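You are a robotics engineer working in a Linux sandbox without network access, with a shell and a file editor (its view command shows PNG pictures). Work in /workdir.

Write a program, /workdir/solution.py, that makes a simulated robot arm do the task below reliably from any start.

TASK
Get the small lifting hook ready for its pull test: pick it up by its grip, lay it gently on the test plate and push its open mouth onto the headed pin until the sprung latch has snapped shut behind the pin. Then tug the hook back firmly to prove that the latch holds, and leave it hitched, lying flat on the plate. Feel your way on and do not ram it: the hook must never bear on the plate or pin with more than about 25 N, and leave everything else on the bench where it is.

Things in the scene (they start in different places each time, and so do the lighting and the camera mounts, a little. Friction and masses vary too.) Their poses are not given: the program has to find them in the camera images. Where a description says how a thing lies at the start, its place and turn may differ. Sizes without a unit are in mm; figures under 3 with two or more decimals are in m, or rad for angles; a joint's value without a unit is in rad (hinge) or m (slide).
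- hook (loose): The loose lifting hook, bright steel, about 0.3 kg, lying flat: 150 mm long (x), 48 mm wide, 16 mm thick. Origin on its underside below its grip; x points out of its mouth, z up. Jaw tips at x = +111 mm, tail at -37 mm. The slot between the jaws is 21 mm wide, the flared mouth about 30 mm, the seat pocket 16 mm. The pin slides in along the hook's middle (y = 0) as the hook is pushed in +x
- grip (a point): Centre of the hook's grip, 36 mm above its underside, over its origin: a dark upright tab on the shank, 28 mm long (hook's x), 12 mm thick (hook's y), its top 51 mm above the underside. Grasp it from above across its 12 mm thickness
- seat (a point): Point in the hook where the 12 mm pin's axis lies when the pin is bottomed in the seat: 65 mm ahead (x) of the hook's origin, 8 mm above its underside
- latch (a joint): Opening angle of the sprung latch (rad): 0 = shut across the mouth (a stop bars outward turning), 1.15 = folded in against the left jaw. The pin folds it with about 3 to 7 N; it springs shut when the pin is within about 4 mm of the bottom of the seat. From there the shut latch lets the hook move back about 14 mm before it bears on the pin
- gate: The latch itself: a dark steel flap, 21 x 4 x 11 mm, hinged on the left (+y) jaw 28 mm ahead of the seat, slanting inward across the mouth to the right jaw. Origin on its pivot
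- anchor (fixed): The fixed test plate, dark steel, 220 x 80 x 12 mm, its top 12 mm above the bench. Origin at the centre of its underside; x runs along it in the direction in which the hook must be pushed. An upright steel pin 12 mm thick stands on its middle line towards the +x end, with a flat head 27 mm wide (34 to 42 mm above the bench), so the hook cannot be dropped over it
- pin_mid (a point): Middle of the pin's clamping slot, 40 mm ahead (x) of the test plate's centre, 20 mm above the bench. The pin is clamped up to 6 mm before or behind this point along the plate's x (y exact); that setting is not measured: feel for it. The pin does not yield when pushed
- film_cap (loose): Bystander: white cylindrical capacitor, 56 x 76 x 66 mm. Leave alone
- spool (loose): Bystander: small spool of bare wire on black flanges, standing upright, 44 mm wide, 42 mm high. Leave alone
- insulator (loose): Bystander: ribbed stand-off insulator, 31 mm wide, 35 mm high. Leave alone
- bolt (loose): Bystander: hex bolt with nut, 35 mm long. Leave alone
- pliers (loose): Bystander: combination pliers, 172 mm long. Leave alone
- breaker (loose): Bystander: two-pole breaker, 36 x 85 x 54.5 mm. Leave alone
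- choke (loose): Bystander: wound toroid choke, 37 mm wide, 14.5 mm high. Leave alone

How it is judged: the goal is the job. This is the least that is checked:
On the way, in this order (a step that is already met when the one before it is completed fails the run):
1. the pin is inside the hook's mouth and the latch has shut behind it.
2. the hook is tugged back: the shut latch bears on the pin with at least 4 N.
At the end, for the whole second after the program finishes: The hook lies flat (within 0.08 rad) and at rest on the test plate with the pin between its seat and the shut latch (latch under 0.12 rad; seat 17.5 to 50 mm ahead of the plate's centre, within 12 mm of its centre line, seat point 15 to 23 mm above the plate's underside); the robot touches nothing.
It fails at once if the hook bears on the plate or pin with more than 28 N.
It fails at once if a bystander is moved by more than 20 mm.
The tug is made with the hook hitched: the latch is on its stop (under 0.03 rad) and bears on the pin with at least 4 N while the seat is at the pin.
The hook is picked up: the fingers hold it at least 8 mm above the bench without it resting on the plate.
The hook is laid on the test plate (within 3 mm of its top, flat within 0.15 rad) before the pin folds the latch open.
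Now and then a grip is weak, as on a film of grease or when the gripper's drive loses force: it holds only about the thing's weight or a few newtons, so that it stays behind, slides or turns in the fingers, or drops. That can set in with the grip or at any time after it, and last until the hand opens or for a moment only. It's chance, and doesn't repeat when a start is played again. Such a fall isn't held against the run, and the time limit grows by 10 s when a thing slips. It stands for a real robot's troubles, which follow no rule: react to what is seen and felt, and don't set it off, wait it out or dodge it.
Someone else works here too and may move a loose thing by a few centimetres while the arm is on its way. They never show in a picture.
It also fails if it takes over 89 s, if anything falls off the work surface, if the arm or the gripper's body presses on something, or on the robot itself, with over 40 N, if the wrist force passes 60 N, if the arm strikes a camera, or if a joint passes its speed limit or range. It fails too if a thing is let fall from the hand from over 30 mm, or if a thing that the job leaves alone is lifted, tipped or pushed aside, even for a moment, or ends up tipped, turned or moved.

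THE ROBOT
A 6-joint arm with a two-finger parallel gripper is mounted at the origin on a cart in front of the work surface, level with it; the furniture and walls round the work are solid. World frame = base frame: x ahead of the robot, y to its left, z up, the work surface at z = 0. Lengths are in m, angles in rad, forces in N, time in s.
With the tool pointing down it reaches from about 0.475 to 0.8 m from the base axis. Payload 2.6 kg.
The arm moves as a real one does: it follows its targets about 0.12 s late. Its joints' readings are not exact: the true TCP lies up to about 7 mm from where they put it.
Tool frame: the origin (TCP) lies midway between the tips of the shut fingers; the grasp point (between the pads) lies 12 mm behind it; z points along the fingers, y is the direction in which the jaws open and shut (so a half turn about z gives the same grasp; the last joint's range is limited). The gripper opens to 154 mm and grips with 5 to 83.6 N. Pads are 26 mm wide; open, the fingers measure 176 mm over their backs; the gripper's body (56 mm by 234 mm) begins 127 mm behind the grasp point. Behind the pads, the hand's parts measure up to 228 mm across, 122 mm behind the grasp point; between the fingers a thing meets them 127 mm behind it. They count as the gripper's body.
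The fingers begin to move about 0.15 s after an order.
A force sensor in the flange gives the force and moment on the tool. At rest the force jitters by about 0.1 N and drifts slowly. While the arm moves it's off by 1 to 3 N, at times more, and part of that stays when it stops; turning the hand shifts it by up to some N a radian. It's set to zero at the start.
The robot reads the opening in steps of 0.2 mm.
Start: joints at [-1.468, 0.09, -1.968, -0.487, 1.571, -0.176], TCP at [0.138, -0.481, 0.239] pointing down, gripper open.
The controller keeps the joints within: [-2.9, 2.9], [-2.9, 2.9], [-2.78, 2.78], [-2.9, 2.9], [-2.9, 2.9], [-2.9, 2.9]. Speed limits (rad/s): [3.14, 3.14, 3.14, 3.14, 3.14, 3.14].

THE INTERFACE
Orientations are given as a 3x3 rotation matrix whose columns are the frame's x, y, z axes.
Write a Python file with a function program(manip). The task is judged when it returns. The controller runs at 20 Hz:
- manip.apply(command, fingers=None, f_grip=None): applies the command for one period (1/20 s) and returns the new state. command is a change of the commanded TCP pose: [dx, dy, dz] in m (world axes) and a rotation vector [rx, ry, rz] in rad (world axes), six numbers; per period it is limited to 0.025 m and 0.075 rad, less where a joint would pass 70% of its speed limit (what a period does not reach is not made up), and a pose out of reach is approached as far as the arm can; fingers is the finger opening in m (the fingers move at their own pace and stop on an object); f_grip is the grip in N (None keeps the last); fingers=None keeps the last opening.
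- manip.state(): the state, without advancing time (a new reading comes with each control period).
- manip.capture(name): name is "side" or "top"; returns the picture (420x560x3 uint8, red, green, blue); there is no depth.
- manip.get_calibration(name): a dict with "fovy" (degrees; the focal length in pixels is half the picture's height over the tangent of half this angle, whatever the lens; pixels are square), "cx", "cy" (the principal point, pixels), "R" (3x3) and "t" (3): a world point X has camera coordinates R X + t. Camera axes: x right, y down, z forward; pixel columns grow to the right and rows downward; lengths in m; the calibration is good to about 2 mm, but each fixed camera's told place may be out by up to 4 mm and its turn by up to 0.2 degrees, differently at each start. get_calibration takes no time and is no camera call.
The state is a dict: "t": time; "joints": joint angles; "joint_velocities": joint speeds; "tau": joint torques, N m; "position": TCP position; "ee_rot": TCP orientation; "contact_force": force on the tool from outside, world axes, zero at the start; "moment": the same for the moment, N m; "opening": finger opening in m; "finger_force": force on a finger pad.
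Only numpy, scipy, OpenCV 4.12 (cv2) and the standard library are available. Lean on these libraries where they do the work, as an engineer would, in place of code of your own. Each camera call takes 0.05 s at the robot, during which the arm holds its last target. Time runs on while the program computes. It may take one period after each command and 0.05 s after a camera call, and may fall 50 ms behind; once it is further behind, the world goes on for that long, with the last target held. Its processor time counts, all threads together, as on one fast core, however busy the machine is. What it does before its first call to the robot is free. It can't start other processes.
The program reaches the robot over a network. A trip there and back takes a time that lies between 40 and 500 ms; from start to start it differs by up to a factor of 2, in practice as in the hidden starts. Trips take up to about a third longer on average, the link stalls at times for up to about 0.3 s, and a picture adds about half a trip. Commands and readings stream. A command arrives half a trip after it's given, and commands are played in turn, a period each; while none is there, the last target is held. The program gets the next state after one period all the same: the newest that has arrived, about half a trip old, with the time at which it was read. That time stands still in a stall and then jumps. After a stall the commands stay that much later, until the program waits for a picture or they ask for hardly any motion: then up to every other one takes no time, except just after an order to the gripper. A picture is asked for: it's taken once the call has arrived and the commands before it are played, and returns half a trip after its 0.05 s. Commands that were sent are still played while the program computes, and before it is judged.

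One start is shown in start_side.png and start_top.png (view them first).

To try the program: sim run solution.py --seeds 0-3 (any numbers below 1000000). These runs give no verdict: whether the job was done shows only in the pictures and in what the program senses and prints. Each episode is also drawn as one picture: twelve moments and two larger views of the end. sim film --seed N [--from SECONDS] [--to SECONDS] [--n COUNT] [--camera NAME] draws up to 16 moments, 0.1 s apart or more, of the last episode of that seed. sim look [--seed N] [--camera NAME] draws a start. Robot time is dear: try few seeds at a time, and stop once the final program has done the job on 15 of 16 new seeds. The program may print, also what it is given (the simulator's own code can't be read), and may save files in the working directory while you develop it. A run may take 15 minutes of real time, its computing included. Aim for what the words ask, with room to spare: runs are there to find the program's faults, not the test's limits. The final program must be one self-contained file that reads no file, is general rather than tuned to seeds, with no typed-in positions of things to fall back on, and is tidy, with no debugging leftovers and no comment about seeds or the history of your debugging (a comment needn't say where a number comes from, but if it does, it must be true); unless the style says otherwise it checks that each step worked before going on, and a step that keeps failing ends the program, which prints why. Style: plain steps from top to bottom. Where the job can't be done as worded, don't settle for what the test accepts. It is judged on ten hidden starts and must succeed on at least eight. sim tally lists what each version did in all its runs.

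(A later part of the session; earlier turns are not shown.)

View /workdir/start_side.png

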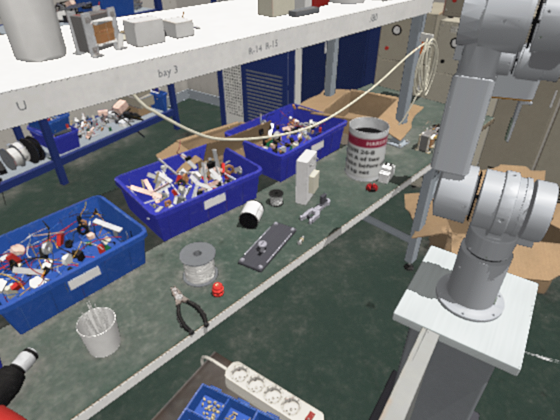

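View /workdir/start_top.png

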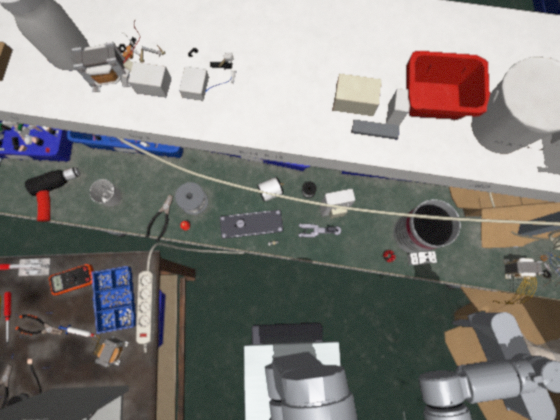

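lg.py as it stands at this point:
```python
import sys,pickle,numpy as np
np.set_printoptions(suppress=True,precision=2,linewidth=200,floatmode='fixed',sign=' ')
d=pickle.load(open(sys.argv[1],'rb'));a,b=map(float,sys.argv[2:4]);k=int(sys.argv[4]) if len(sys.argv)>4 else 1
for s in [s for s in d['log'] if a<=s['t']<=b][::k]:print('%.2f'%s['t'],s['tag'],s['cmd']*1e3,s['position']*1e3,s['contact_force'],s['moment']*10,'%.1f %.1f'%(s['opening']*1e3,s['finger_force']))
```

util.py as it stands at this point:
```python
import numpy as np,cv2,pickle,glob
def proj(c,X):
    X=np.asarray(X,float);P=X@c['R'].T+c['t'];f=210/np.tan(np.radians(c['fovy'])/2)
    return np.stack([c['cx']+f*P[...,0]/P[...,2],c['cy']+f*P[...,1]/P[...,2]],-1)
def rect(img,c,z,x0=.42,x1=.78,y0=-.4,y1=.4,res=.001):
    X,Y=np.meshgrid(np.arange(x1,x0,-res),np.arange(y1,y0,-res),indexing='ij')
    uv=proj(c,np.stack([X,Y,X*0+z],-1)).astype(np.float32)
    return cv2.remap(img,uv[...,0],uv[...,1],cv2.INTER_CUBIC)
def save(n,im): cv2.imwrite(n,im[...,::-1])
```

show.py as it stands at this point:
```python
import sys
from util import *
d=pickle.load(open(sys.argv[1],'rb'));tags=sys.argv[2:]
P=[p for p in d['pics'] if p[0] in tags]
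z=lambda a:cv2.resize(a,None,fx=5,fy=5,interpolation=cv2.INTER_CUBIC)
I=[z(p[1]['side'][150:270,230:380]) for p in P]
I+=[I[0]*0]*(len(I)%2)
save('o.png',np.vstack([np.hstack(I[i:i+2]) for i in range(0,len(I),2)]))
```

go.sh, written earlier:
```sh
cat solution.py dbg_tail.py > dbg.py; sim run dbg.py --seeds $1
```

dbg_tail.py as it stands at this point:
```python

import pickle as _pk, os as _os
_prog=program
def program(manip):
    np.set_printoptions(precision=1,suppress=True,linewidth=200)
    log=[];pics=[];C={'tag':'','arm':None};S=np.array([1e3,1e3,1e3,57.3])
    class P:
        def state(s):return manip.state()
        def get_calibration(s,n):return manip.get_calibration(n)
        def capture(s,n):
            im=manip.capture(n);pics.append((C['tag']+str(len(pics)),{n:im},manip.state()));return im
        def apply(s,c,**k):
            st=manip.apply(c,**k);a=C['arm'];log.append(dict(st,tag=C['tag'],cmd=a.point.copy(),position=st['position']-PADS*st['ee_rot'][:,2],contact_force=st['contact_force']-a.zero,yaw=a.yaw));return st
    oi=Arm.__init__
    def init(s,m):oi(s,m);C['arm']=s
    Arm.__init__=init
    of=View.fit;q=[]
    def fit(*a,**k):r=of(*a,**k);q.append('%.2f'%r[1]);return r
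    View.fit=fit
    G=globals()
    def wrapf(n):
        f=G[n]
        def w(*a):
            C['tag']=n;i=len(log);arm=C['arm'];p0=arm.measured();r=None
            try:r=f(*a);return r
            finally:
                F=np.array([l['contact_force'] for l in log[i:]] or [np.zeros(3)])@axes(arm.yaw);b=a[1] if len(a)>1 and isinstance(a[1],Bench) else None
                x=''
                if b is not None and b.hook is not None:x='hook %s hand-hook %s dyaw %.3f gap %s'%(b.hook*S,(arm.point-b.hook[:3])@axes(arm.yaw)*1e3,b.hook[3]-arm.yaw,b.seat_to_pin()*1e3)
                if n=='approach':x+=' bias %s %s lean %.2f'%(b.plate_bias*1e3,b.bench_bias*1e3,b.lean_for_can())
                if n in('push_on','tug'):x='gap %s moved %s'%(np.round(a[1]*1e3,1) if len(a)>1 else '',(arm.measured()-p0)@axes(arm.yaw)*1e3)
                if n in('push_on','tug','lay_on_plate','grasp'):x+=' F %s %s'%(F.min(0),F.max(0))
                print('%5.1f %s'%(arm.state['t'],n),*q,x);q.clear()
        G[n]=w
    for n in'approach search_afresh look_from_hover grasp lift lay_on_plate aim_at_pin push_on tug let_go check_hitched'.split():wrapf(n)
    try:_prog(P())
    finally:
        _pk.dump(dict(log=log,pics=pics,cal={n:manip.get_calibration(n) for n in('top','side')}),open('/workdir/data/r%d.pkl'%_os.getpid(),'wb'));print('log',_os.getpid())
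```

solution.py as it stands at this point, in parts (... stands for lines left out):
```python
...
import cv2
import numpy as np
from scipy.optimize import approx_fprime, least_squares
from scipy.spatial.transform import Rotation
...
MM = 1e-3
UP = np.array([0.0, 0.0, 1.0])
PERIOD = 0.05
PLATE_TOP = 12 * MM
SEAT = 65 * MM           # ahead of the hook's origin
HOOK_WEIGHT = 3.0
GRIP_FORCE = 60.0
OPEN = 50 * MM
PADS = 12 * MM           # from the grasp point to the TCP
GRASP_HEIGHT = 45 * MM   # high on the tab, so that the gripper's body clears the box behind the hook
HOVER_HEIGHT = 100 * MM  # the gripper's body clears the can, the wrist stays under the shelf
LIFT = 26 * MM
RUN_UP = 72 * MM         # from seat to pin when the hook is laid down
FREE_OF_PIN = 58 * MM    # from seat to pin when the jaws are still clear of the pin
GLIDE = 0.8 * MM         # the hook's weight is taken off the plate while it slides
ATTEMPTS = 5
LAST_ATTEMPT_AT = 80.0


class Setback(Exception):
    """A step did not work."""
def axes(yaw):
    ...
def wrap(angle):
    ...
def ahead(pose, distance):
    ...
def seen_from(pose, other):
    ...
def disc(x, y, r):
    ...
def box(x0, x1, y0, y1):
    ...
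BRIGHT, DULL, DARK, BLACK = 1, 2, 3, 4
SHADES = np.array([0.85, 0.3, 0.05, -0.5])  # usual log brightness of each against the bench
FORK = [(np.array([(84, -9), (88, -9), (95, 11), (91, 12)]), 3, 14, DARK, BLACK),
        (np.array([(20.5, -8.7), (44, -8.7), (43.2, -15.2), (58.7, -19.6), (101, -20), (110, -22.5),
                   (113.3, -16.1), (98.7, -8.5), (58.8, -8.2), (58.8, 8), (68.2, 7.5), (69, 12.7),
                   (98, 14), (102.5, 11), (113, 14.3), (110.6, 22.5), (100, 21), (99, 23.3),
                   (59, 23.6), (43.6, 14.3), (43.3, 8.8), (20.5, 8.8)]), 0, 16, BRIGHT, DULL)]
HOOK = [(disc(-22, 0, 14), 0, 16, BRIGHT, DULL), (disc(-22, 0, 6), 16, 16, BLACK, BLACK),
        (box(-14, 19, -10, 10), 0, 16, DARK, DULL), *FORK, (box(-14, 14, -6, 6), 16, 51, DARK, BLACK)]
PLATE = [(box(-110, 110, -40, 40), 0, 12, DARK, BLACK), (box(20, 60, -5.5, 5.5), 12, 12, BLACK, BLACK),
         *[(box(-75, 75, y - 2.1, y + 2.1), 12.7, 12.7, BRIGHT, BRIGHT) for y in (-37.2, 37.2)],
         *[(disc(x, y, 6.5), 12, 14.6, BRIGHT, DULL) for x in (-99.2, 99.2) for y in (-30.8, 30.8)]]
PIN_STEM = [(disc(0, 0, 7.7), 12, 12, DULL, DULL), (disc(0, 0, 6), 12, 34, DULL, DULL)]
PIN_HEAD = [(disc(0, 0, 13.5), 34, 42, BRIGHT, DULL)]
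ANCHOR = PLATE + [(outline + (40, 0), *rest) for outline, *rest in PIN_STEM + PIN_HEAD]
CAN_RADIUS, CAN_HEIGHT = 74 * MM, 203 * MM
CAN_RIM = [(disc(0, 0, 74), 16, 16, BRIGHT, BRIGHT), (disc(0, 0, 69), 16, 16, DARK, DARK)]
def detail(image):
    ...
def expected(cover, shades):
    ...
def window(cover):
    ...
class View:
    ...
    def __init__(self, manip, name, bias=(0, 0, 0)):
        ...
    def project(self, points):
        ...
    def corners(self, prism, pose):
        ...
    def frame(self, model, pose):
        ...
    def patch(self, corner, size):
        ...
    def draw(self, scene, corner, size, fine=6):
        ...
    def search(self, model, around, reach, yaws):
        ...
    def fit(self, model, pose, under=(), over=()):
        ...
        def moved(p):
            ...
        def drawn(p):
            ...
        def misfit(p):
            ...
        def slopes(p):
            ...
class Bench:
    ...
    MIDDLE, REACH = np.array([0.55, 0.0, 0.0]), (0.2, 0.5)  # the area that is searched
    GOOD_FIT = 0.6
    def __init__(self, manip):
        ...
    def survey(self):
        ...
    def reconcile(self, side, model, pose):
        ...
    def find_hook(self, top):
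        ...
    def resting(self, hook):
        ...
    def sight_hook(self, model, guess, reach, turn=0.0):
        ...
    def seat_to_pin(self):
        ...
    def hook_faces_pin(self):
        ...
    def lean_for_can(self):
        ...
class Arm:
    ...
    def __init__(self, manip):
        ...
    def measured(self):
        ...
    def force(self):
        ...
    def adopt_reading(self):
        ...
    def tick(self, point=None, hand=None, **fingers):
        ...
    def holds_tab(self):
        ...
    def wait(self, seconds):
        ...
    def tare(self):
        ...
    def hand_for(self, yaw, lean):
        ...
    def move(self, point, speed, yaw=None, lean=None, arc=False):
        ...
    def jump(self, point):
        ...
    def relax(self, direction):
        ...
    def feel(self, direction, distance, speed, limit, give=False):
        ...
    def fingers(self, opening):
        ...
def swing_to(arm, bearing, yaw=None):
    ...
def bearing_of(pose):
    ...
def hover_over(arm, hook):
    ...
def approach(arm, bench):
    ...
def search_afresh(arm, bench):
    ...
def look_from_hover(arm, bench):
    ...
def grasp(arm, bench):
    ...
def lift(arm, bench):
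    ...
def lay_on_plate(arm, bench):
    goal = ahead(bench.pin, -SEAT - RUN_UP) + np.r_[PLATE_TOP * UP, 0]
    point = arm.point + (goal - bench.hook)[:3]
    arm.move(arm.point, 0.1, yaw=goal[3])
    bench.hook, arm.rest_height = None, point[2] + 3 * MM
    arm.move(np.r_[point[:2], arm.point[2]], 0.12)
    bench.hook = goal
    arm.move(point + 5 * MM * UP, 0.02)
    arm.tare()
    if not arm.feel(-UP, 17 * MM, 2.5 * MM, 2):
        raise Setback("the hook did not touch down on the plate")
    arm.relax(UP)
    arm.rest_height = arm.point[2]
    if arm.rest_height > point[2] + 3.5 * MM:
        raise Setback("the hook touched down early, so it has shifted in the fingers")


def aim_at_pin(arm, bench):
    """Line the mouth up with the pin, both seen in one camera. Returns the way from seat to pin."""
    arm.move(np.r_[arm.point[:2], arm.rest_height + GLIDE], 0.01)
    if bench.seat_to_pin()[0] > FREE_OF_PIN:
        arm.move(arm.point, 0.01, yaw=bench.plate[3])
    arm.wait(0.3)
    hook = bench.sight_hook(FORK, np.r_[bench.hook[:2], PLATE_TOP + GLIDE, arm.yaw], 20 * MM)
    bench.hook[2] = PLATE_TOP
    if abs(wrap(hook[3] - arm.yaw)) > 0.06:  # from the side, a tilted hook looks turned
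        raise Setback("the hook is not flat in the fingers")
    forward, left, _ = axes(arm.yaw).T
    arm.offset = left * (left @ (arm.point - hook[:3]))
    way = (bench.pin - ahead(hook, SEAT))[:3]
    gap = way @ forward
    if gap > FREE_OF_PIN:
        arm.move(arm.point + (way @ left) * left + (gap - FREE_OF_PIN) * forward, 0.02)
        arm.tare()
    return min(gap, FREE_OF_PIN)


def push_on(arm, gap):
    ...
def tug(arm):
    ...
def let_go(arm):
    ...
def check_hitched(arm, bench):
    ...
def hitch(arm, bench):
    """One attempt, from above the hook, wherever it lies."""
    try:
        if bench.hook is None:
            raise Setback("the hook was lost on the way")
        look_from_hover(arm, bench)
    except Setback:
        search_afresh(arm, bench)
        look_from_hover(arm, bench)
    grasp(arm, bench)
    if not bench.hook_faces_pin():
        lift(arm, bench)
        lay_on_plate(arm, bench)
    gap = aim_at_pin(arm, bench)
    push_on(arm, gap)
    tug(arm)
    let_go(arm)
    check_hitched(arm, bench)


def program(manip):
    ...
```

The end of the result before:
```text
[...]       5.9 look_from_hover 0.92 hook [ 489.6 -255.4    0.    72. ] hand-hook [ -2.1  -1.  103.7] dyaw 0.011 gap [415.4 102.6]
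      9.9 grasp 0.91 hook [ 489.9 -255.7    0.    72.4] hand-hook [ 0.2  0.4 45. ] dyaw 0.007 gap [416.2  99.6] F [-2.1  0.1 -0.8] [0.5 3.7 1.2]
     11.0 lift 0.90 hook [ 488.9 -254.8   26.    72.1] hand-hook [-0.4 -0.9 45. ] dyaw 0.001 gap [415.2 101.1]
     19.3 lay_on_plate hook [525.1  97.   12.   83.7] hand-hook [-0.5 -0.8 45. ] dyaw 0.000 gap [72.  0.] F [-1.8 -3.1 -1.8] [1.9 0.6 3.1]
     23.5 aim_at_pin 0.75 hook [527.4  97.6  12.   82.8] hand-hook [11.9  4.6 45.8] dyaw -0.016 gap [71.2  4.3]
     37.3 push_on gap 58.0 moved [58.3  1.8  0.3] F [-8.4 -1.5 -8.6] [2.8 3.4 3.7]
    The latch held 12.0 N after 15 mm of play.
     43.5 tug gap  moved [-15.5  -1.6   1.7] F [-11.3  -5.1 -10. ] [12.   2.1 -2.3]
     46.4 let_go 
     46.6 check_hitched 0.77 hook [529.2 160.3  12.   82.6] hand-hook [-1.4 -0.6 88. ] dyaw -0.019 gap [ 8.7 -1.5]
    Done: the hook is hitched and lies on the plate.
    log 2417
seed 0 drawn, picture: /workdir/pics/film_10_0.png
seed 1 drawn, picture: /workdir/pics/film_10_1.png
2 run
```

```bash
cd /workdir; cat > lg.py <<'E'
import sys,pickle,numpy as np
from solution import axes
np.set_printoptions(suppress=True,precision=1,linewidth=200,floatmode='fixed',sign=' ')
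d=pickle.load(open('data/r%s.pkl'%sys.argv[1],'rb'));a,b=map(float,sys.argv[2:4]);k=int(sys.argv[4]) if len(sys.argv)>4 else 1
L=[s for s in d['log'] if a<=s['t']<=b];o=L[0]['cmd'];A=axes(L[-1]['yaw'])
for s in L[::k]:print('%.2f'%s['t'],s['tag'][:5],(s['cmd']-o)@A*1e3,(s['position']-o)@A*1e3,s['contact_force']@A,s['moment']@A*10,s['ee_rot'][:,2]@A[:,:2]*1e3,'%.1f %.1f'%(s['opening']*1e3,s['finger_force']))
E
python3 lg.py 2418 17.5 46 5
cat > show.py <<'E'
import sys
from util import *
d=pickle.load(open('data/r%s.pkl'%sys.argv[1],'rb'))
P=[p for p in d['pics'][2:] if 'side' in p[1]]
if len(sys.argv)>2:P=[P[int(i)] for i in sys.argv[2:]]
def z(p):
    a=cv2.resize(p[1]['side'][150:280,230:380],None,fx=4,fy=4,interpolation=cv2.INTER_CUBIC);cv2.putText(a,p[0],(5,15),0,.5,(255,255,0));return a
I=[z(p) for p in P];I+=[I[0]*0]*(-len(I)%3)
save('o.png',np.vstack([np.hstack(I[i:i+3]) for i in range(0,len(I),3)]))
E
python3 show.py 2418
```

View /workdir/o.png

```text
17.53 lay_o [ 0.0  0.0  0.0] [ 0.5  0.5  0.6] [-0.2  0.3 -0.7] [-0.2  1.8 -0.0] [ 0.1  1.0] 11.7 59.9
17.78 lay_o [ 0.0  0.0 -0.6] [ 0.6  0.2  0.2] [ 0.2  0.5 -0.0] [-0.3  1.3 -0.1] [ 0.3  0.2] 11.7 59.9
18.01 lay_o [ 0.0  0.0 -1.3] [ 0.6  0.0 -0.3] [ 0.3  0.3  0.2] [-0.3  1.5  0.0] [ 0.3 -0.0] 11.7 59.9
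18.27 lay_o [ 0.0  0.0 -1.9] [ 0.7 -0.5 -0.6] [ 0.2  0.8  2.2] [ 0.9  1.0  0.1] [ 0.5 -1.3] 11.7 59.9
18.53 aim_a [ 0.0  0.0 -0.2] [ 0.7 -1.0 -0.6] [-0.1  1.5  8.8] [ 3.8  1.5  0.2] [ 0.6 -3.4] 11.7 59.9
18.75 aim_a [ 0.0  0.0  0.2] [ 0.7 -1.3 -0.6] [  0.1   1.8  10.5] [ 4.5  1.3  0.3] [ 0.7 -4.4] 11.7 60.0
19.03 aim_a [ 0.0  0.0  0.2] [ 0.7 -1.3 -0.6] [-0.0  1.8 10.4] [ 4.4  1.5  0.3] [ 0.7 -4.4] 11.7 60.0
19.87 aim_a [ 0.0  0.0  0.2] [ 0.7 -1.3 -0.6] [-0.1  1.7 10.6] [ 4.3  1.5  0.3] [ 0.7 -4.4] 11.7 60.0
20.10 aim_a [ 4.5  1.0  0.2] [ 0.7 -1.3 -0.6] [  0.0   1.9  10.6] [ 4.3  1.4  0.4] [ 0.7 -4.4] 11.7 60.0
20.37 aim_a [ 9.1  2.1  0.2] [ 0.7 -1.4 -0.6] [-0.3  1.0  9.8] [ 2.0  1.3  0.5] [ 0.7 -4.5] 11.7 60.0
20.61 aim_a [ 9.1  2.1  0.2] [ 2.7 -0.8 -0.6] [-1.7 -1.3  9.4] [-1.9  5.9 -0.1] [-0.8 -4.3] 11.7 59.9
20.82 aim_a [ 9.1  2.1  0.2] [ 5.0 -0.1 -0.6] [-2.3 -0.3 11.4] [-1.5  6.6 -0.1] [-1.0 -4.0] 11.7 59.9
21.09 aim_a [ 9.1  2.1  0.2] [ 5.1 -0.1 -0.6] [-2.2 -0.6 11.4] [-1.5  6.8 -0.1] [-1.1 -4.0] 11.7 59.9
21.37 aim_a [ 9.1  2.1  0.2] [ 5.1 -0.1 -0.6] [-2.1 -0.5 11.3] [-1.6  6.7 -0.1] [-1.1 -4.0] 11.7 59.9
21.61 aim_a [ 9.1  2.1  0.2] [ 5.1 -0.1 -0.6] [-2.2 -0.4 11.2] [-1.5  6.6 -0.1] [-1.1 -4.0] 11.7 59.9
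21.87 aim_a [ 9.1  2.1  0.2] [ 5.1 -0.1 -0.6] [-2.1 -0.6 11.5] [-1.6  6.8 -0.0] [-1.1 -4.0] 11.7 59.9
22.09 aim_a [ 9.1  2.1  0.2] [ 5.1 -0.1 -0.6] [-2.1 -0.5 11.5] [-1.6  6.8 -0.1] [-1.1 -4.0] 11.7 59.9
22.37 push_ [ 9.6  2.1  0.2] [ 5.1 -0.1 -0.6] [ 0.2 -0.1  0.2] [-1.4  6.8 -0.1] [-1.1 -4.0] 11.7 59.9
22.59 push_ [ 10.6   2.1   0.2] [ 5.1 -0.1 -0.6] [ 0.0 -0.2  0.2] [-1.5  6.8 -0.0] [-1.1 -4.0] 11.7 59.9
22.86 push_ [ 11.8   2.1   0.2] [ 6.1  0.2 -0.6] [ 0.7 -0.3 -0.1] [-1.5  6.3 -0.1] [-1.0 -4.0] 11.7 59.9
23.10 push_ [ 13.1   2.1   0.2] [ 7.0  0.5 -0.6] [-0.4 -0.1  1.4] [-2.0  7.6 -0.2] [-1.3 -3.7] 11.7 60.0
23.37 push_ [ 14.3   2.1   0.2] [ 8.3  0.8 -0.6] [-0.3 -0.3  2.4] [-2.1  8.0 -0.2] [-1.5 -3.5] 11.7 60.0
23.60 push_ [ 15.6   2.1   0.2] [ 9.3  1.2 -0.6] [-0.7 -0.6  2.8] [-2.3  8.4 -0.1] [-1.6 -3.4] 11.7 60.0
23.86 push_ [ 16.8   2.1   0.2] [10.5  1.5 -0.6] [-1.3  0.6  3.5] [ 0.3  9.3 -0.1] [-1.8 -3.1] 11.7 60.0
24.06 push_ [ 18.1   2.1   0.3] [11.4  1.5 -0.6] [-0.8  0.1  1.5] [-1.3  8.3 -0.1] [-1.6 -2.8] 11.7 59.9
24.37 push_ [ 18.6   2.1   0.3] [13.0  1.7 -0.6] [-0.4 -0.0  1.2] [-1.6  7.6 -0.2] [-1.4 -2.4] 11.7 59.9
24.62 push_ [ 19.8   2.1   0.3] [13.6  1.8 -0.6] [-0.2  0.0  1.0] [-1.4  7.5 -0.2] [-1.4 -2.2] 11.7 59.9
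24.87 push_ [ 21.1   2.1   0.3] [14.6  2.0 -0.6] [-0.3  0.4  0.0] [-1.3  7.0 -0.2] [-1.3 -1.9] 11.7 59.9
25.12 push_ [ 22.3   2.1   0.3] [15.9  2.1 -0.6] [-0.4  0.3 -1.0] [-1.5  6.6 -0.2] [-1.2 -1.6] 11.7 59.9
25.37 push_ [ 23.6   2.1   0.3] [17.2  2.3 -0.6] [ 0.1  0.4 -1.7] [-1.5  6.1 -0.2] [-1.1 -1.2] 11.7 59.9
25.60 push_ [ 24.8   2.1   0.3] [18.5  2.5 -0.6] [-0.1  0.1 -2.4] [-1.6  5.8 -0.1] [-1.0 -0.9] 11.7 59.9
25.86 push_ [ 26.1   2.1   0.3] [22.0  2.8 -0.6] [ 1.2  0.5 -5.1] [-1.9  4.0 -0.2] [-0.7  1.3] 11.7 59.9
26.11 push_ [ 27.3   2.1   0.3] [24.8  3.0 -0.6] [ 1.4  0.0 -7.6] [-1.3  2.4 -0.2] [-0.3  2.2] 11.7 59.9
26.37 push_ [ 28.6   2.1   0.3] [26.5  3.0 -0.5] [  1.6   0.6 -11.0] [-0.4  1.4 -0.0] [ 0.0  2.3] 11.7 59.9
26.61 push_ [ 29.8   2.1   0.3] [ 27.7   2.3   0.1] [  2.0   0.7 -11.1] [-0.4  1.6 -0.1] [ 0.2  0.6] 11.7 59.9
26.84 push_ [ 31.1   2.1   0.3] [ 28.8   1.8   0.5] [  1.8   1.1 -11.3] [-0.4  1.6 -0.1] [ 0.4 -0.9] 11.7 59.9
26.92 push_ [ 32.3   2.1   0.3] [ 29.2   1.8   0.6] [  2.1   0.6 -11.4] [-0.4  1.5 -0.1] [ 0.4 -0.7] 11.7 59.9
27.34 push_ [ 33.1   2.1   0.3] [ 31.1   1.9   0.1] [  2.5   0.2 -11.1] [-0.8  1.5  0.0] [ 0.3 -0.3] 11.7 59.9
27.61 push_ [ 34.3   2.1   0.3] [ 32.2   2.1   0.1] [  2.6   0.6 -11.0] [-0.5  1.2  0.1] [ 0.3  0.2] 11.7 59.9
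27.85 push_ [ 35.6   2.1   0.3] [ 33.2   2.1   0.1] [  2.2   1.1 -11.2] [-0.3  1.5 -0.0] [ 0.3  0.2] 11.7 59.9
28.10 push_ [ 36.8   2.1   0.3] [ 34.5   2.0   0.1] [  2.3   0.5 -11.0] [-0.5  1.5 -0.1] [ 0.3  0.1] 11.7 59.9
28.33 push_ [ 38.1   2.1   0.3] [ 35.6   2.0   0.1] [  2.5   0.6 -11.2] [-0.4  1.6  0.1] [ 0.3  0.1] 11.7 59.9
28.42 push_ [ 39.1   2.1   0.3] [ 36.1   2.0   0.1] [  2.4   0.9 -10.8] [-0.5  1.5  0.1] [ 0.3  0.1] 11.7 59.9
28.86 push_ [ 39.6   2.1   0.3] [ 38.1   2.0   0.1] [  2.9   0.5 -11.2] [-0.4  1.3  0.1] [ 0.3  0.1] 11.7 59.9
29.10 push_ [ 40.8   2.1   0.3] [ 38.8   2.1   0.1] [  1.8   0.8 -11.1] [ 0.1  2.9  0.1] [-0.2  0.2] 11.7 59.9
29.37 push_ [ 42.1   2.1   0.3] [39.0  2.1 -0.1] [ -0.1   1.2 -10.7] [ 1.7  7.8  0.6] [-1.7  0.5] 11.7 59.9
29.61 push_ [ 43.3   2.1   0.3] [39.7  2.0 -0.0] [ -1.4   1.9 -10.8] [  3.1  12.6   1.2] [-3.0  0.1] 11.7 59.9
29.87 push_ [ 44.6   2.1   0.3] [41.2  2.1 -0.1] [ -2.0   2.6 -10.0] [  5.0  13.7   1.5] [-3.3  0.2] 11.7 59.9
30.12 push_ [ 45.8   2.2   0.3] [43.0  2.4 -0.2] [-2.2  3.0 -9.7] [  6.7  13.4   2.1] [-1.6  1.0] 11.7 59.9
30.31 push_ [ 46.8   2.3   0.3] [44.2  2.6 -0.3] [-1.8  3.0 -9.6] [  7.5  12.9   2.4] [-1.3  1.3] 11.7 59.9
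30.62 push_ [ 47.8   2.4   0.3] [46.0  2.9 -0.4] [-1.6  3.5 -9.6] [  8.3  11.8   2.6] [-0.6  1.7] 11.7 60.0
30.82 push_ [ 49.1   2.5   0.3] [47.0  2.9 -0.3] [ -1.4   3.8 -10.0] [  9.2  11.4   2.8] [-0.1  1.6] 11.7 60.0
31.11 push_ [ 50.3   2.7   0.3] [48.4  2.8 -0.2] [ -1.1   4.1 -11.1] [ 10.1  10.9   2.9] [ 0.2  1.0] 11.7 60.0
31.37 push_ [ 51.6   2.9   0.3] [49.7  2.9 -0.1] [ -0.6   4.0 -11.4] [ 10.0  10.0   2.8] [ 0.5  1.1] 11.7 60.0
31.62 push_ [ 52.8   3.1   0.3] [ 51.0   2.9   0.0] [ -0.5   4.2 -11.2] [ 10.4   9.3   2.9] [ 0.9  0.4] 11.7 60.0
31.82 push_ [ 54.1   3.3   0.3] [ 52.1   2.9   0.2] [  0.0   3.8 -11.0] [ 10.1   8.7   2.8] [ 1.2 -0.1] 11.7 60.0
32.12 push_ [ 55.1   3.4   0.3] [ 53.6   3.2   0.1] [  0.4   3.8 -11.1] [ 9.3  7.8  2.6] [ 1.3  0.2] 11.7 60.0
32.37 push_ [ 56.3   3.6   0.3] [ 54.5   3.3   0.1] [  0.4   4.0 -11.0] [ 9.0  7.4  2.4] [ 1.4  0.2] 11.7 60.0
32.59 push_ [ 57.6   3.8   0.3] [ 55.7   3.4   0.1] [ -0.0   3.6 -11.1] [ 8.7  7.1  2.3] [ 1.6  0.1] 11.7 59.9
32.84 push_ [ 58.8   3.9   0.3] [ 57.0   3.6   0.2] [  0.5   3.6 -11.0] [ 8.4  6.5  2.1] [ 1.7  0.1] 11.7 59.9
33.10 push_ [ 60.1   4.1   0.3] [ 57.9   3.7   0.1] [  1.0   3.6 -10.5] [ 8.1  6.1  2.0] [ 0.5 -0.0] 11.7 59.9
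33.37 push_ [ 61.3   4.2   0.3] [ 59.2   3.9   0.1] [  0.6   3.0 -10.9] [ 7.6  5.9  2.0] [ 0.3 -0.0] 11.7 59.9
33.62 push_ [ 62.1   4.3   0.3] [ 60.5   4.0   0.1] [  1.2   3.0 -11.5] [ 7.3  5.4  1.9] [ 0.3 -0.0] 11.7 59.9
33.87 push_ [ 62.8   4.4   0.3] [ 62.0   4.3   0.1] [  1.6   3.2 -10.9] [ 7.5  3.5  1.8] [ 0.9  0.1] 11.7 59.9
34.10 push_ [ 63.6   4.6   0.3] [ 62.9   4.3   0.2] [  1.8   3.0 -11.2] [ 6.9  2.5  1.7] [ 1.2 -0.0] 11.7 59.9
34.31 push_ [ 64.3   4.7   0.3] [ 63.1   4.4   0.2] [  2.0   3.1 -11.1] [ 6.8  2.1  1.7] [ 0.2 -0.2] 11.7 59.9
34.62 push_ [ 65.1   4.8   0.3] [ 64.2   4.4   0.2] [  2.6   2.5 -11.2] [ 5.5  0.6  1.4] [ 0.6 -0.3] 11.7 59.9
34.87 push_ [ 65.8   4.8   0.3] [ 65.1   4.5   0.3] [  3.6   2.1 -11.1] [ 4.1 -1.5  1.1] [ 1.2 -0.4] 11.7 59.9
35.10 push_ [ 66.6   4.9   0.3] [ 64.7   3.7   0.7] [  2.6  -0.0 -11.0] [-0.4  0.8  0.0] [-1.4 -2.5] 11.7 59.9
35.33 push_ [ 67.3   4.9   0.3] [ 65.5   4.5   0.4] [  2.3   0.9 -11.3] [-0.3  1.5  0.0] [-1.9 -0.9] 11.7 59.9
35.58 push_ [ 68.1   4.9   0.3] [ 66.2   4.5   0.0] [  1.9   0.1 -11.1] [-0.6  1.3 -0.1] [-1.9 -0.7] 11.7 59.9
35.85 push_ [ 68.8   4.9   0.3] [ 67.3   4.7   0.1] [  2.3   0.6 -11.2] [-1.1  1.5 -0.3] [-1.1 -0.1] 11.7 59.9
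36.10 push_ [ 69.6   4.9   0.3] [ 68.3   4.7   0.2] [  2.1   0.3 -10.7] [-1.4  1.7 -0.2] [-0.3 -0.3] 11.7 59.9
36.36 push_ [ 70.3   4.9   0.3] [ 69.2   4.7   0.2] [  2.2   0.5 -11.2] [-1.5  1.3 -0.2] [ 0.1 -0.3] 11.7 59.9
36.56 push_ [ 71.1   4.9   0.3] [69.6  4.7 -0.0] [  2.1  -0.4 -11.3] [-2.7  2.1 -0.5] [-0.2  0.1] 11.7 59.9
36.86 push_ [ 71.8   4.9   0.3] [ 70.6   4.7   0.2] [  2.0  -0.0 -11.0] [-2.8  2.0 -0.6] [-0.2 -0.2] 11.7 59.9
37.11 push_ [ 72.6   4.9   0.3] [ 70.8   4.7   0.2] [  0.4   0.2 -10.7] [-1.5  6.3 -0.3] [-1.4 -0.3] 11.7 59.9
37.35 push_ [ 73.3   4.9   0.3] [70.9  4.7 -0.2] [-1.5  0.6 -9.9] [-1.1 11.7 -0.3] [-3.1  0.1] 11.7 59.9
37.59 push_ [ 74.1   4.9   0.3] [71.0  4.7 -0.1] [-4.8  1.0 -8.7] [  1.4  19.8   0.0] [-4.5  0.0] 11.7 59.9
37.86 push_ [ 74.8   4.9   0.3] [71.1  4.7 -0.1] [-6.8  2.2 -7.9] [  3.3  24.6   0.2] [-5.8  0.0] 11.7 59.9
38.10 push_ [ 75.6   4.9   0.3] [71.1  4.6 -0.1] [-8.3  2.5 -6.8] [  5.1  28.9   0.6] [-7.0 -0.0] 11.7 59.9
38.36 tug [ 70.5   5.0   0.3] [71.2  4.6 -0.0] [-10.1   3.0  -6.3] [  6.6  33.0   0.8] [-8.2 -0.1] 11.7 59.9
38.60 tug [ 69.5   5.1   0.3] [71.2  4.4 -0.1] [-10.8   3.6  -5.0] [  7.4  34.9   0.9] [-8.7 -0.4] 11.7 59.9
38.87 tug [ 68.5   5.2   0.3] [71.2  4.3 -0.1] [-10.2   2.4  -5.7] [  4.7  33.9   0.0] [-8.5 -0.6] 11.7 59.9
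39.09 tug [ 67.5   5.3   0.3] [71.2  4.3 -0.1] [-9.4  2.2 -6.1] [ 3.5 33.3 -0.2] [-8.4 -0.6] 11.7 59.9
39.36 tug [ 66.5   5.3   0.3] [71.1  4.4 -0.2] [-5.4  0.0 -7.1] [-2.7 22.7 -0.5] [-5.7  0.0] 11.7 59.9
39.61 tug [ 65.5   5.3   0.3] [71.0  4.6 -0.4] [-2.8 -1.5 -8.1] [-6.7 15.7 -1.4] [-4.0  0.9] 11.7 59.9
39.82 tug [ 64.5   5.3   0.3] [70.9  4.7 -0.4] [-0.8 -2.4 -9.7] [-10.2  10.5  -1.9] [-1.2  0.5] 11.7 59.9
40.10 tug [ 63.5   5.2   0.3] [68.3  5.2 -0.5] [ 3.7 -4.3 -9.9] [-16.6  -2.2  -3.4] [ 4.9  1.0] 11.7 59.9
40.34 tug [ 62.5   4.9   0.3] [66.4  5.3 -0.5] [ 3.9 -4.6 -9.9] [-16.2  -2.3  -3.4] [ 4.8  1.7] 11.7 59.9
40.61 tug [ 61.5   4.7   0.3] [65.0  5.3 -0.5] [  4.2  -4.7 -11.1] [-16.3  -2.1  -3.4] [ 4.6  1.8] 11.7 59.9
40.86 tug [ 60.5   4.5   0.3] [63.3  5.3 -0.5] [  3.9  -3.8 -10.8] [-14.8  -1.7  -3.1] [ 3.2  1.9] 11.7 59.9
41.12 tug [ 59.5   4.3   0.3] [61.3  5.2 -0.4] [  3.9  -2.8 -11.1] [-11.7  -1.2  -2.6] [ 0.8  1.7] 11.7 59.9
41.31 tug [ 58.5   4.2   0.3] [60.3  5.0 -0.4] [  3.5  -2.7 -11.3] [-9.3 -0.6 -1.9] [ 0.2  1.7] 11.7 59.9
41.59 tug [ 57.5   4.2   0.3] [59.1  4.9 -0.3] [  3.1  -1.1 -11.4] [-5.7  0.2 -1.0] [-0.2  1.7] 11.7 59.9
41.87 tug [ 56.5   4.2   0.3] [57.9  4.7 -0.3] [  3.1   0.1 -11.1] [-2.6  0.9 -0.5] [-0.3  1.6] 11.7 59.9
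42.12 tug [ 55.5   4.2   0.3] [57.5  4.5 -0.1] [  4.0   0.1 -11.7] [-1.4 -2.4 -0.1] [ 0.9  1.0] 11.7 59.9
42.33 tug [ 54.5   4.2   0.3] [ 57.1   4.2   0.2] [  5.0  -0.1 -11.9] [-2.6 -6.5 -0.5] [ 2.3  0.1] 11.7 59.9
42.62 tug [ 53.5   4.2   0.3] [ 56.7   4.0   0.4] [  8.3  -1.2 -11.9] [ -5.3 -15.0  -0.9] [ 4.2 -0.5] 11.7 59.9
42.86 tug [ 53.3   4.2   0.3] [ 56.4   3.8   0.7] [ 10.3  -1.7 -12.1] [ -7.1 -19.6  -1.3] [ 5.6 -1.3] 11.7 59.9
43.12 tug [ 53.3   4.2   0.3] [ 56.2   3.6   0.9] [ 10.7  -1.8 -12.0] [ -7.8 -22.6  -1.5] [ 6.6 -1.9] 11.7 59.9
43.36 tug [ 53.3   4.2   0.3] [ 56.2   3.6   0.9] [ 11.0  -2.0 -12.1] [ -7.9 -22.7  -1.5] [ 6.6 -1.9] 11.7 59.9
43.58 tug [ 58.0   4.2   0.3] [ 56.2   3.6   0.9] [ 10.8  -1.9 -12.1] [ -8.0 -22.6  -1.5] [ 6.6 -1.9] 11.7 59.9
43.85 tug [ 62.1   4.2   0.3] [ 56.1   3.7   0.9] [ 10.8  -1.5 -12.0] [ -7.0 -22.4  -1.3] [ 6.6 -1.8] 11.7 59.9
44.09 let_g [ 63.2   4.2   0.0] [ 56.2   3.8   0.9] [  7.9  -0.9 -10.5] [ -4.7 -15.2  -0.8] [ 4.6 -2.2] 11.7 59.9
44.37 let_g [63.2  4.2 -0.6] [ 57.3   3.1   1.4] [  1.9   1.2 -12.0] [-0.4  2.3 -0.0] [-4.3 -3.7] 11.7 59.9
44.62 let_g [63.2  4.2 -0.6] [ 61.0   3.5   0.6] [  2.1   0.5 -11.3] [-0.1  1.2  0.0] [-4.1 -2.7] 11.7 59.9
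44.87 let_g [63.2  4.2 -0.6] [62.7  3.8 -0.3] [ 2.2  1.4 -8.6] [ 0.4  0.1 -0.0] [-1.1 -1.2] 13.5 0.0
45.10 let_g [63.2  4.2 -0.6] [ 63.3   2.8   0.5] [ 2.3  0.4 -7.3] [-0.7  0.2 -0.0] [ 0.3 -3.6] 48.9 0.0
45.33 let_g [63.2  4.2 -0.6] [63.3  3.2 -0.1] [ 2.6  0.4 -7.7] [-0.5  0.1 -0.0] [ 0.3 -2.3] 49.9 0.0
45.56 let_g [63.2  4.2 -0.6] [63.2  3.8 -0.7] [ 2.1  0.7 -7.8] [-0.3  0.2  0.1] [-0.1 -0.2] 49.9 0.0
45.84 let_g [63.2  4.2 -0.6] [63.2  3.7 -0.7] [ 2.4  0.8 -7.4] [-0.5  0.1  0.0] [-0.1 -0.3] 49.9 0.0
```

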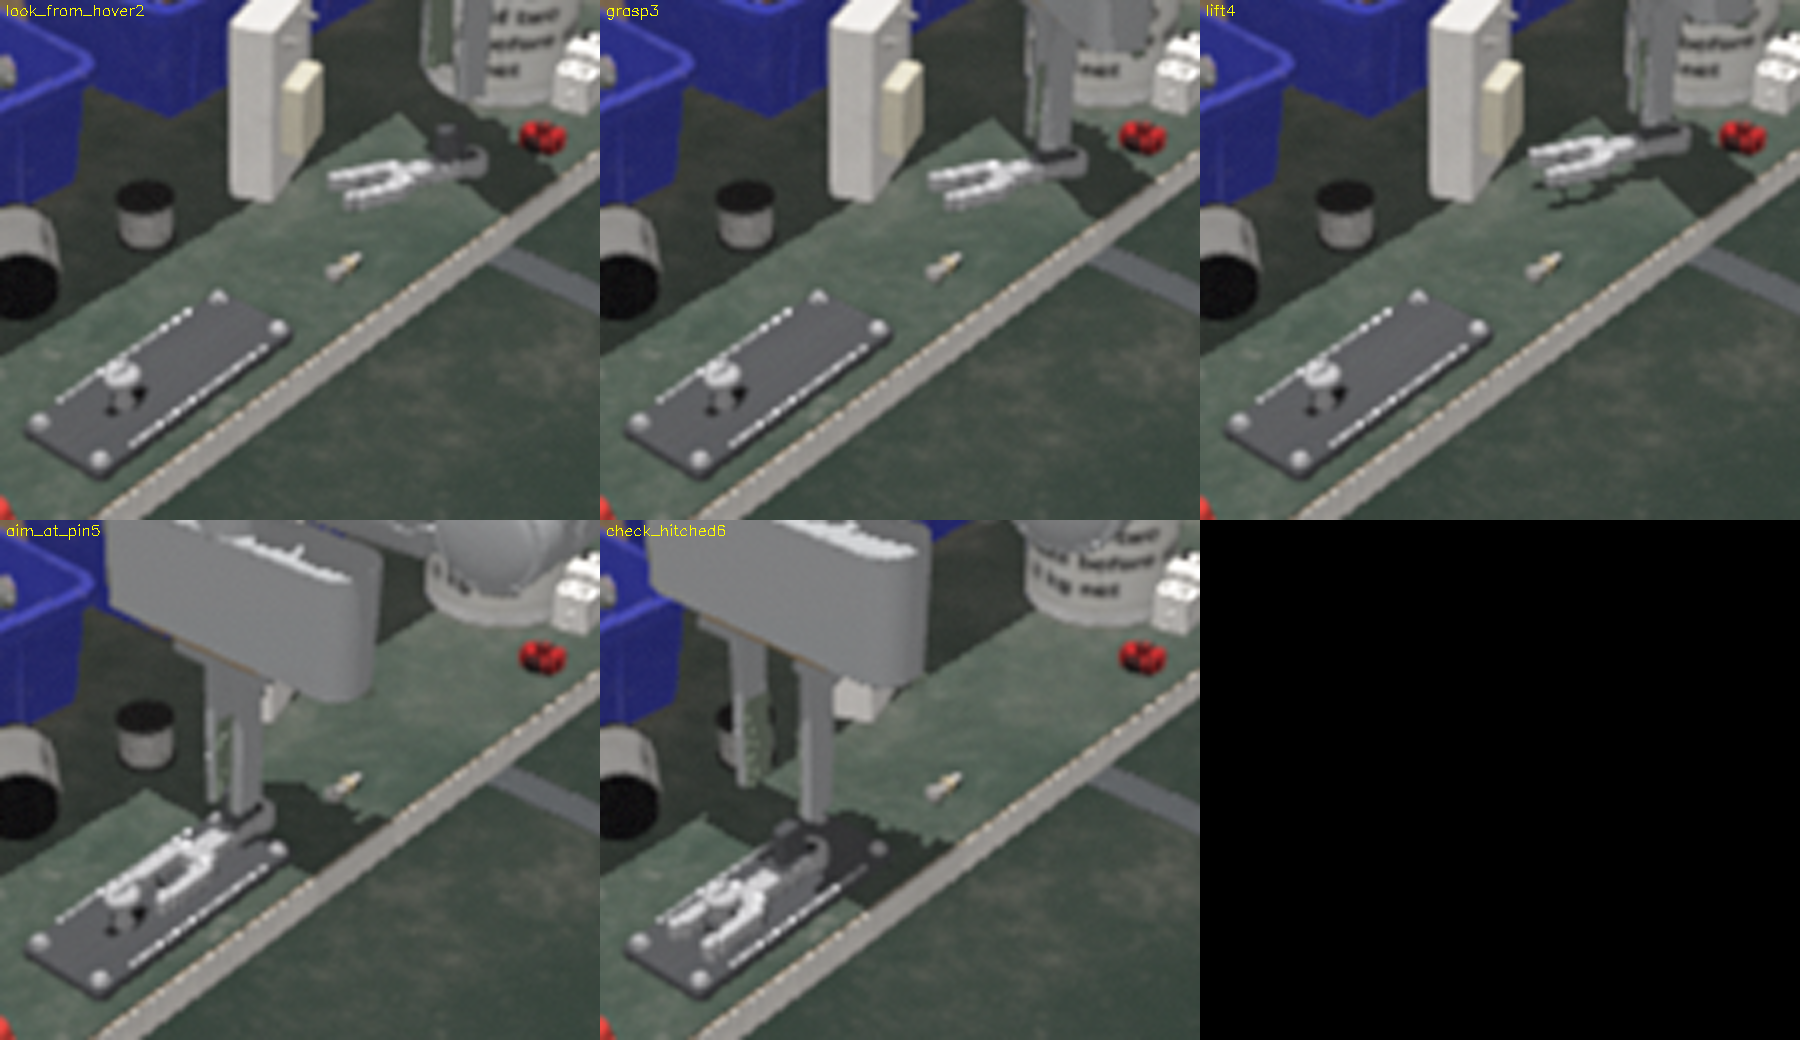

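```bash
cd /workdir; python3 - <<'E'
s=open('solution.py').read()
s=s.replace('''GLIDE = 0.8 * MM  ''','''GLIDE = 1.0 * MM  ''')
s=s.replace('''    arm.relax(UP)
    arm.rest_height = arm.point[2]
    if arm.rest_height > point[2] + 3.5 * MM:
        raise Setback("the hook touched down early, so it has shifted in the fingers")
''','''    arm.relax(UP)
    arm.rest_height = arm.point[2]
    if arm.rest_height > point[2] + 3.5 * MM:
        raise Setback("the hook touched down early, so it has shifted in the fingers")


def take_weight(arm):
    """Stop pressing on the plate. The joints stick, so the target first goes higher than needed."""
    arm.jump(np.r_[arm.point[:2], arm.rest_height + 2.5 * MM])
    for _ in range(50):
        arm.tick()
        if arm.force()[2] < 2 and arm.measured()[2] > arm.rest_height + 0.3 * MM:
            arm.jump(np.r_[arm.point[:2], arm.rest_height + GLIDE])
            return
    raise Setback("the hook does not come free of the plate")
''')
s=s.replace('''    arm.move(np.r_[arm.point[:2], arm.rest_height + GLIDE], 0.01)
''','')
s=s.replace('''    gap = aim_at_pin''','''    take_weight(arm)
    gap = aim_at_pin''')
open('solution.py','w').write(s)
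E
sed -i "s/lay_on_plate aim_at_pin/lay_on_plate take_weight aim_at_pin/; s/'lay_on_plate','grasp')/'lay_on_plate','grasp','take_weight','let_go')/" dbg_tail.py; sh go.sh 10,32,5
```

```text
seed 10: ran (68.46 s, 1.8 s of it while the program computed)
  peaks (forces smoothed over 0.04 s; joint_speed as a share of its limit): {'wrist_N': 8.19, 'joint_speed': 0.51}
  printed:
      4.4 approach 0.89 0.78 0.98 0.91 0.97 0.87 hook [ 460.5 -320.1    0.    37.8] hand-hook [  0.   0. 100.] dyaw 0.000 gap [268.5 286.1] bias [-1.3  4.8  0. ] [-0.1  4.6  0. ] lean 0.60
      5.9 look_from_hover 0.75 hook [ 461.2 -321.1    0.    38.7] hand-hook [ -1.   -0.7 103.7] dyaw 0.017 gap [273.4 281.7]
     10.5 grasp 0.67 hook [ 463.7 -325.7    0.    42.3] hand-hook [ 1.   5.1 45. ] dyaw 0.062 gap [291.4 265.3] F [-1.3 -1.1 -1.6] [2.4 1.3 1.3]
     12.0 lift 0.49 hook [ 463.7 -325.7    0.    42.3] hand-hook [ 1.   5.1 87.8] dyaw 0.062 gap [291.4 265.3]
    Attempt 1 ended at 12 s: the hook is not where it should be.
     17.4 let_go  F [-0.5 -0.9 -1.8] [1.4 1.3 3.5]
     18.7 look_from_hover 0.79 hook [ 460.6 -320.8    0.    41.6] hand-hook [ 0.1 -0.5 99.5] dyaw 0.051 gap [287.5 263.5]
     22.9 grasp 0.65 hook [ 459.7 -322.2    0.    41.2] hand-hook [ 1.6  0.5 45. ] dyaw -0.007 gap [287.3 266.4] F [-0.9 -1.1 -1.7] [1.1 1.2 3.3]
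     24.4 lift 0.47 hook [ 459.7 -322.2    0.    41.2] hand-hook [ 1.6  0.5 86.4] dyaw -0.007 gap [287.3 266.4]
    Attempt 2 ended at 24 s: the hook is not where it should be.
     29.8 let_go  F [-1.1 -0.9 -1.9] [0.8 1.4 3.8]
     31.1 look_from_hover 0.79 hook [ 459.6 -320.6    0.    44.2] hand-hook [  0.8  -0.7 100. ] dyaw 0.044 gap [299.4 246.8]
     35.3 grasp 0.69 hook [ 459.3 -322.9    0.    44.5] hand-hook [ 1.8  1.4 45. ] dyaw 0.006 gap [302.7 246. ] F [-1.2 -0.9 -1.1] [0.3 0.5 1.8]
     36.8 lift 0.53 hook [ 459.3 -322.9    0.    44.5] hand-hook [ 1.8  1.4 85. ] dyaw 0.006 gap [302.7 246. ]
    Attempt 3 ended at 37 s: the hook is not where it should be.
     42.4 let_go  F [-2.8 -1.2 -2.3] [ 1.   1.8 10.9]
     43.8 look_from_hover 0.76 hook [ 462.9 -321.6    0.    47.9] hand-hook [ -1.6   3.  100. ] dyaw 0.066 gap [313.3 225.6]
     48.0 grasp 0.69 hook [ 464.9 -325.8    0.    49.8] hand-hook [ 1.8  4.3 45. ] dyaw 0.034 gap [322.6 216.9] F [-0.5 -1.5 -1.8] [1.4 0.6 2.9]
     49.4 lift 0.48 hook [ 464.9 -325.8    0.    49.8] hand-hook [ 1.8  4.3 83.6] dyaw 0.034 gap [322.6 216.9]
    Attempt 4 ended at 49 s: the hook is not where it should be.
     54.5 let_go  F [-1.1 -1.2 -2. ] [0.8 1.5 3.8]
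     55.9 look_from_hover 0.78 hook [ 463.2 -321.8    0.    50. ] hand-hook [ -0.5   0.3 100. ] dyaw 0.036 gap [321.  212.3]
     60.1 grasp 0.69 hook [ 464.  -324.2    0.    50.2] hand-hook [ 1.4  2.1 45. ] dyaw 0.005 gap [323.5 212.4] F [-0.9 -1.5 -1.6] [0.9 0.5 0.7]
     61.5 lift 0.53 hook [ 464.  -324.2    0.    50.2] hand-hook [ 1.4  2.1 82.2] dyaw 0.005 gap [323.5 212.4]
    Attempt 5 ended at 62 s: the hook is not where it should be.
     66.7 let_go  F [-0.9 -1.5 -1.8] [1.  1.3 3.5]
    Giving up: 5 attempts have failed.
    log 2508
seed 32: ran (55.59 s, 1.79 s of it while the program computed)
  peaks (forces smoothed over 0.04 s; joint_speed as a share of its limit): {'wrist_N': 4.05, 'joint_speed': 0.47}
  printed:
      3.8 approach 0.90 0.74 0.98 0.94 0.97 0.88 hook [ 435.1 -295.3    0.    45.9] hand-hook [  0.   0. 100.] dyaw 0.000 gap [363.1 226.2] bias [-1.2 -1.   0. ] [-0.7  1.5  0. ] lean 0.40
      4.9 look_from_hover 0.79 hook [ 436.2 -296.3    0.    47.2] hand-hook [ -1.4  -0.4 103.8] dyaw 0.023 gap [368.2 217.7]
      8.3 grasp 0.58 hook [ 436.2 -296.3    0.    47.2] hand-hook [ 0.  0. 45.] dyaw 0.000 gap [368.2 217.7] F [-1.8 -2.9 -3.3] [1.3 3.3 2.9]
    Attempt 1 ended at 8 s: the hook is not where it should be.
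     11.3 let_go  F [-0.6 -1.3 -1.7] [1.3 0.3 0.5]
     12.3 look_from_hover 0.69 hook [ 435.8 -295.9    0.    49.1] hand-hook [ 0.4 -0.3 99.4] dyaw 0.032 gap [374.9 203.1]
     17.1 grasp 0.64 hook [ 439.  -300.8    0.    52.5] hand-hook [ 1.6  5.6 45. ] dyaw 0.059 gap [388.1 182.2] F [-0.6 -1.9 -1. ] [0.8 0.7 1.7]
     18.5 lift 0.53 hook [ 439.  -300.8    0.    52.5] hand-hook [ 1.6  5.6 80.8] dyaw 0.059 gap [388.1 182.2]
    Attempt 2 ended at 18 s: the hook is not where it should be.
     24.1 let_go  F [-0.8 -1.  -2.3] [0.6 1.  3.9]
     25.1 look_from_hover 0.67 hook [ 436.  -296.7    0.    50.6] hand-hook [ -0.3   0.7 100.1] dyaw 0.026 gap [380.5 192.2]
     30.1 grasp 0.62 hook [ 437.6 -300.1    0.    52.8] hand-hook [ 1.6  3.4 45. ] dyaw 0.039 gap [389.5 178. ] F [-0.7 -1.  -1.3] [1.2 0.8 1.7]
     31.5 lift 0.53 hook [ 437.6 -300.1    0.    52.8] hand-hook [ 1.6  3.4 80.8] dyaw 0.039 gap [389.5 178. ]
    Attempt 3 ended at 31 s: the hook is not where it should be.
     36.0 let_go  F [-0.6 -0.8 -2.1] [0.9 1.  3.6]
     37.1 look_from_hover 0.68 hook [ 435.4 -297.8    0.    52.5] hand-hook [ 1.4  0.3 99.8] dyaw 0.033 gap [388.  177.5]
     40.7 grasp 0.63 hook [ 440.1 -302.7    0.    56. ] hand-hook [ 1.   6.7 45. ] dyaw 0.061 gap [399.3 156.4] F [-0.6 -0.9 -1.2] [1.  0.8 1.2]
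     42.2 lift 0.55 hook [ 440.1 -302.7    0.    56. ] hand-hook [ 1.   6.7 80.8] dyaw 0.061 gap [399.3 156.4]
    Attempt 4 ended at 42 s: the hook is not where it should be.
     46.8 let_go  F [-0.9 -1.  -1.8] [0.8 1.4 3.4]
     47.9 look_from_hover 0.68 hook [ 435.7 -298.4    0.    54. ] hand-hook [  0.8   0.6 100.1] dyaw 0.026 gap [392.7 166.2]
     51.6 grasp 0.62 hook [ 437.4 -303.2    0.    56.8] hand-hook [ 2.9  4.2 45. ] dyaw 0.050 gap [403.5 147.3] F [-1.6 -0.9 -1. ] [0.9 1.5 2.2]
    Attempt 5 ended at 52 s: the fingers have no firm hold of the grip.
     54.0 let_go  F [-0.5 -0.8 -1.4] [0.8 0.6 0.8]
    Giving up: 5 attempts have failed.
    log 2509
seed 5: ran (49.18 s, 1.07 s of it while the program computed)
  peaks (forces smoothed over 0.04 s; joint_speed as a share of its limit): {'wrist_N': 11.37, 'joint_speed': 0.51}
  printed:
      4.4 approach 0.87 0.76 0.98 0.93 0.97 0.94 hook [ 453.8 -273.8    0.    30.9] hand-hook [  0.   0. 100.] dyaw 0.000 gap [228.  285.7] bias [1.  0.2 0. ] [1.6 0.4 0. ] lean 0.35
      5.6 look_from_hover 0.83 hook [ 454.4 -274.2    0.    31.8] hand-hook [ -1.2  -1.6 103.8] dyaw 0.016 gap [232.2 281.7]
      9.6 grasp 0.73 hook [ 452.5 -273.8    0.    31. ] hand-hook [ 1.4 -1.3 45. ] dyaw -0.015 gap [229.4 284.8] F [-0.1 -3.2 -2. ] [5.  0.2 0.4]
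     11.0 lift 0.65 hook [ 451.  -269.3   35.8   29.1] hand-hook [ 0.3 -5.9 45. ] dyaw -0.047 gap [219.1 289.6]
     19.8 lay_on_plate hook [544.5 -14.5  12.   84.1] hand-hook [-4.5 -3.8 44.6] dyaw 0.000 gap [72. -0.] F [-0.8 -2.  -1.4] [2.8 5.  3.6]
     20.8 take_weight  F [-0.6 -1.5 -0.5] [0.4 1.3 9.7]
     24.3 aim_at_pin 0.77 hook [551.8 -22.3  12.   85.4] hand-hook [23.7 10.9 45.6] dyaw 0.021 gap [79.2  5. ]
     38.0 push_on gap 58.0 moved [57.5  1.5  0.5] F [-8.1 -0.9 -1.2] [4.1 3.6 3.1]
    The latch held 10.9 N after 16 mm of play.
     44.4 tug gap  moved [-15.7  -0.8   0.1] F [-10.1  -3.5  -1.1] [11.   1.5  5. ]
     46.9 let_go  F [-0.6 -3.2 -2.1] [9.8 0.4 3.8]
     47.1 check_hitched 0.82 hook [550.5  47.9  12.   85.4] hand-hook [ 2.9  4.1 88. ] dyaw 0.021 gap [ 9.3 -2. ]
    Done: the hook is hitched and lies on the plate.
    log 2510
seed 5 drawn, picture: /workdir/pics/film_13_5.png
seed 10 drawn, picture: /workdir/pics/film_13_10.png
seed 32 drawn, picture: /workdir/pics/film_13_32.png
3 run
```

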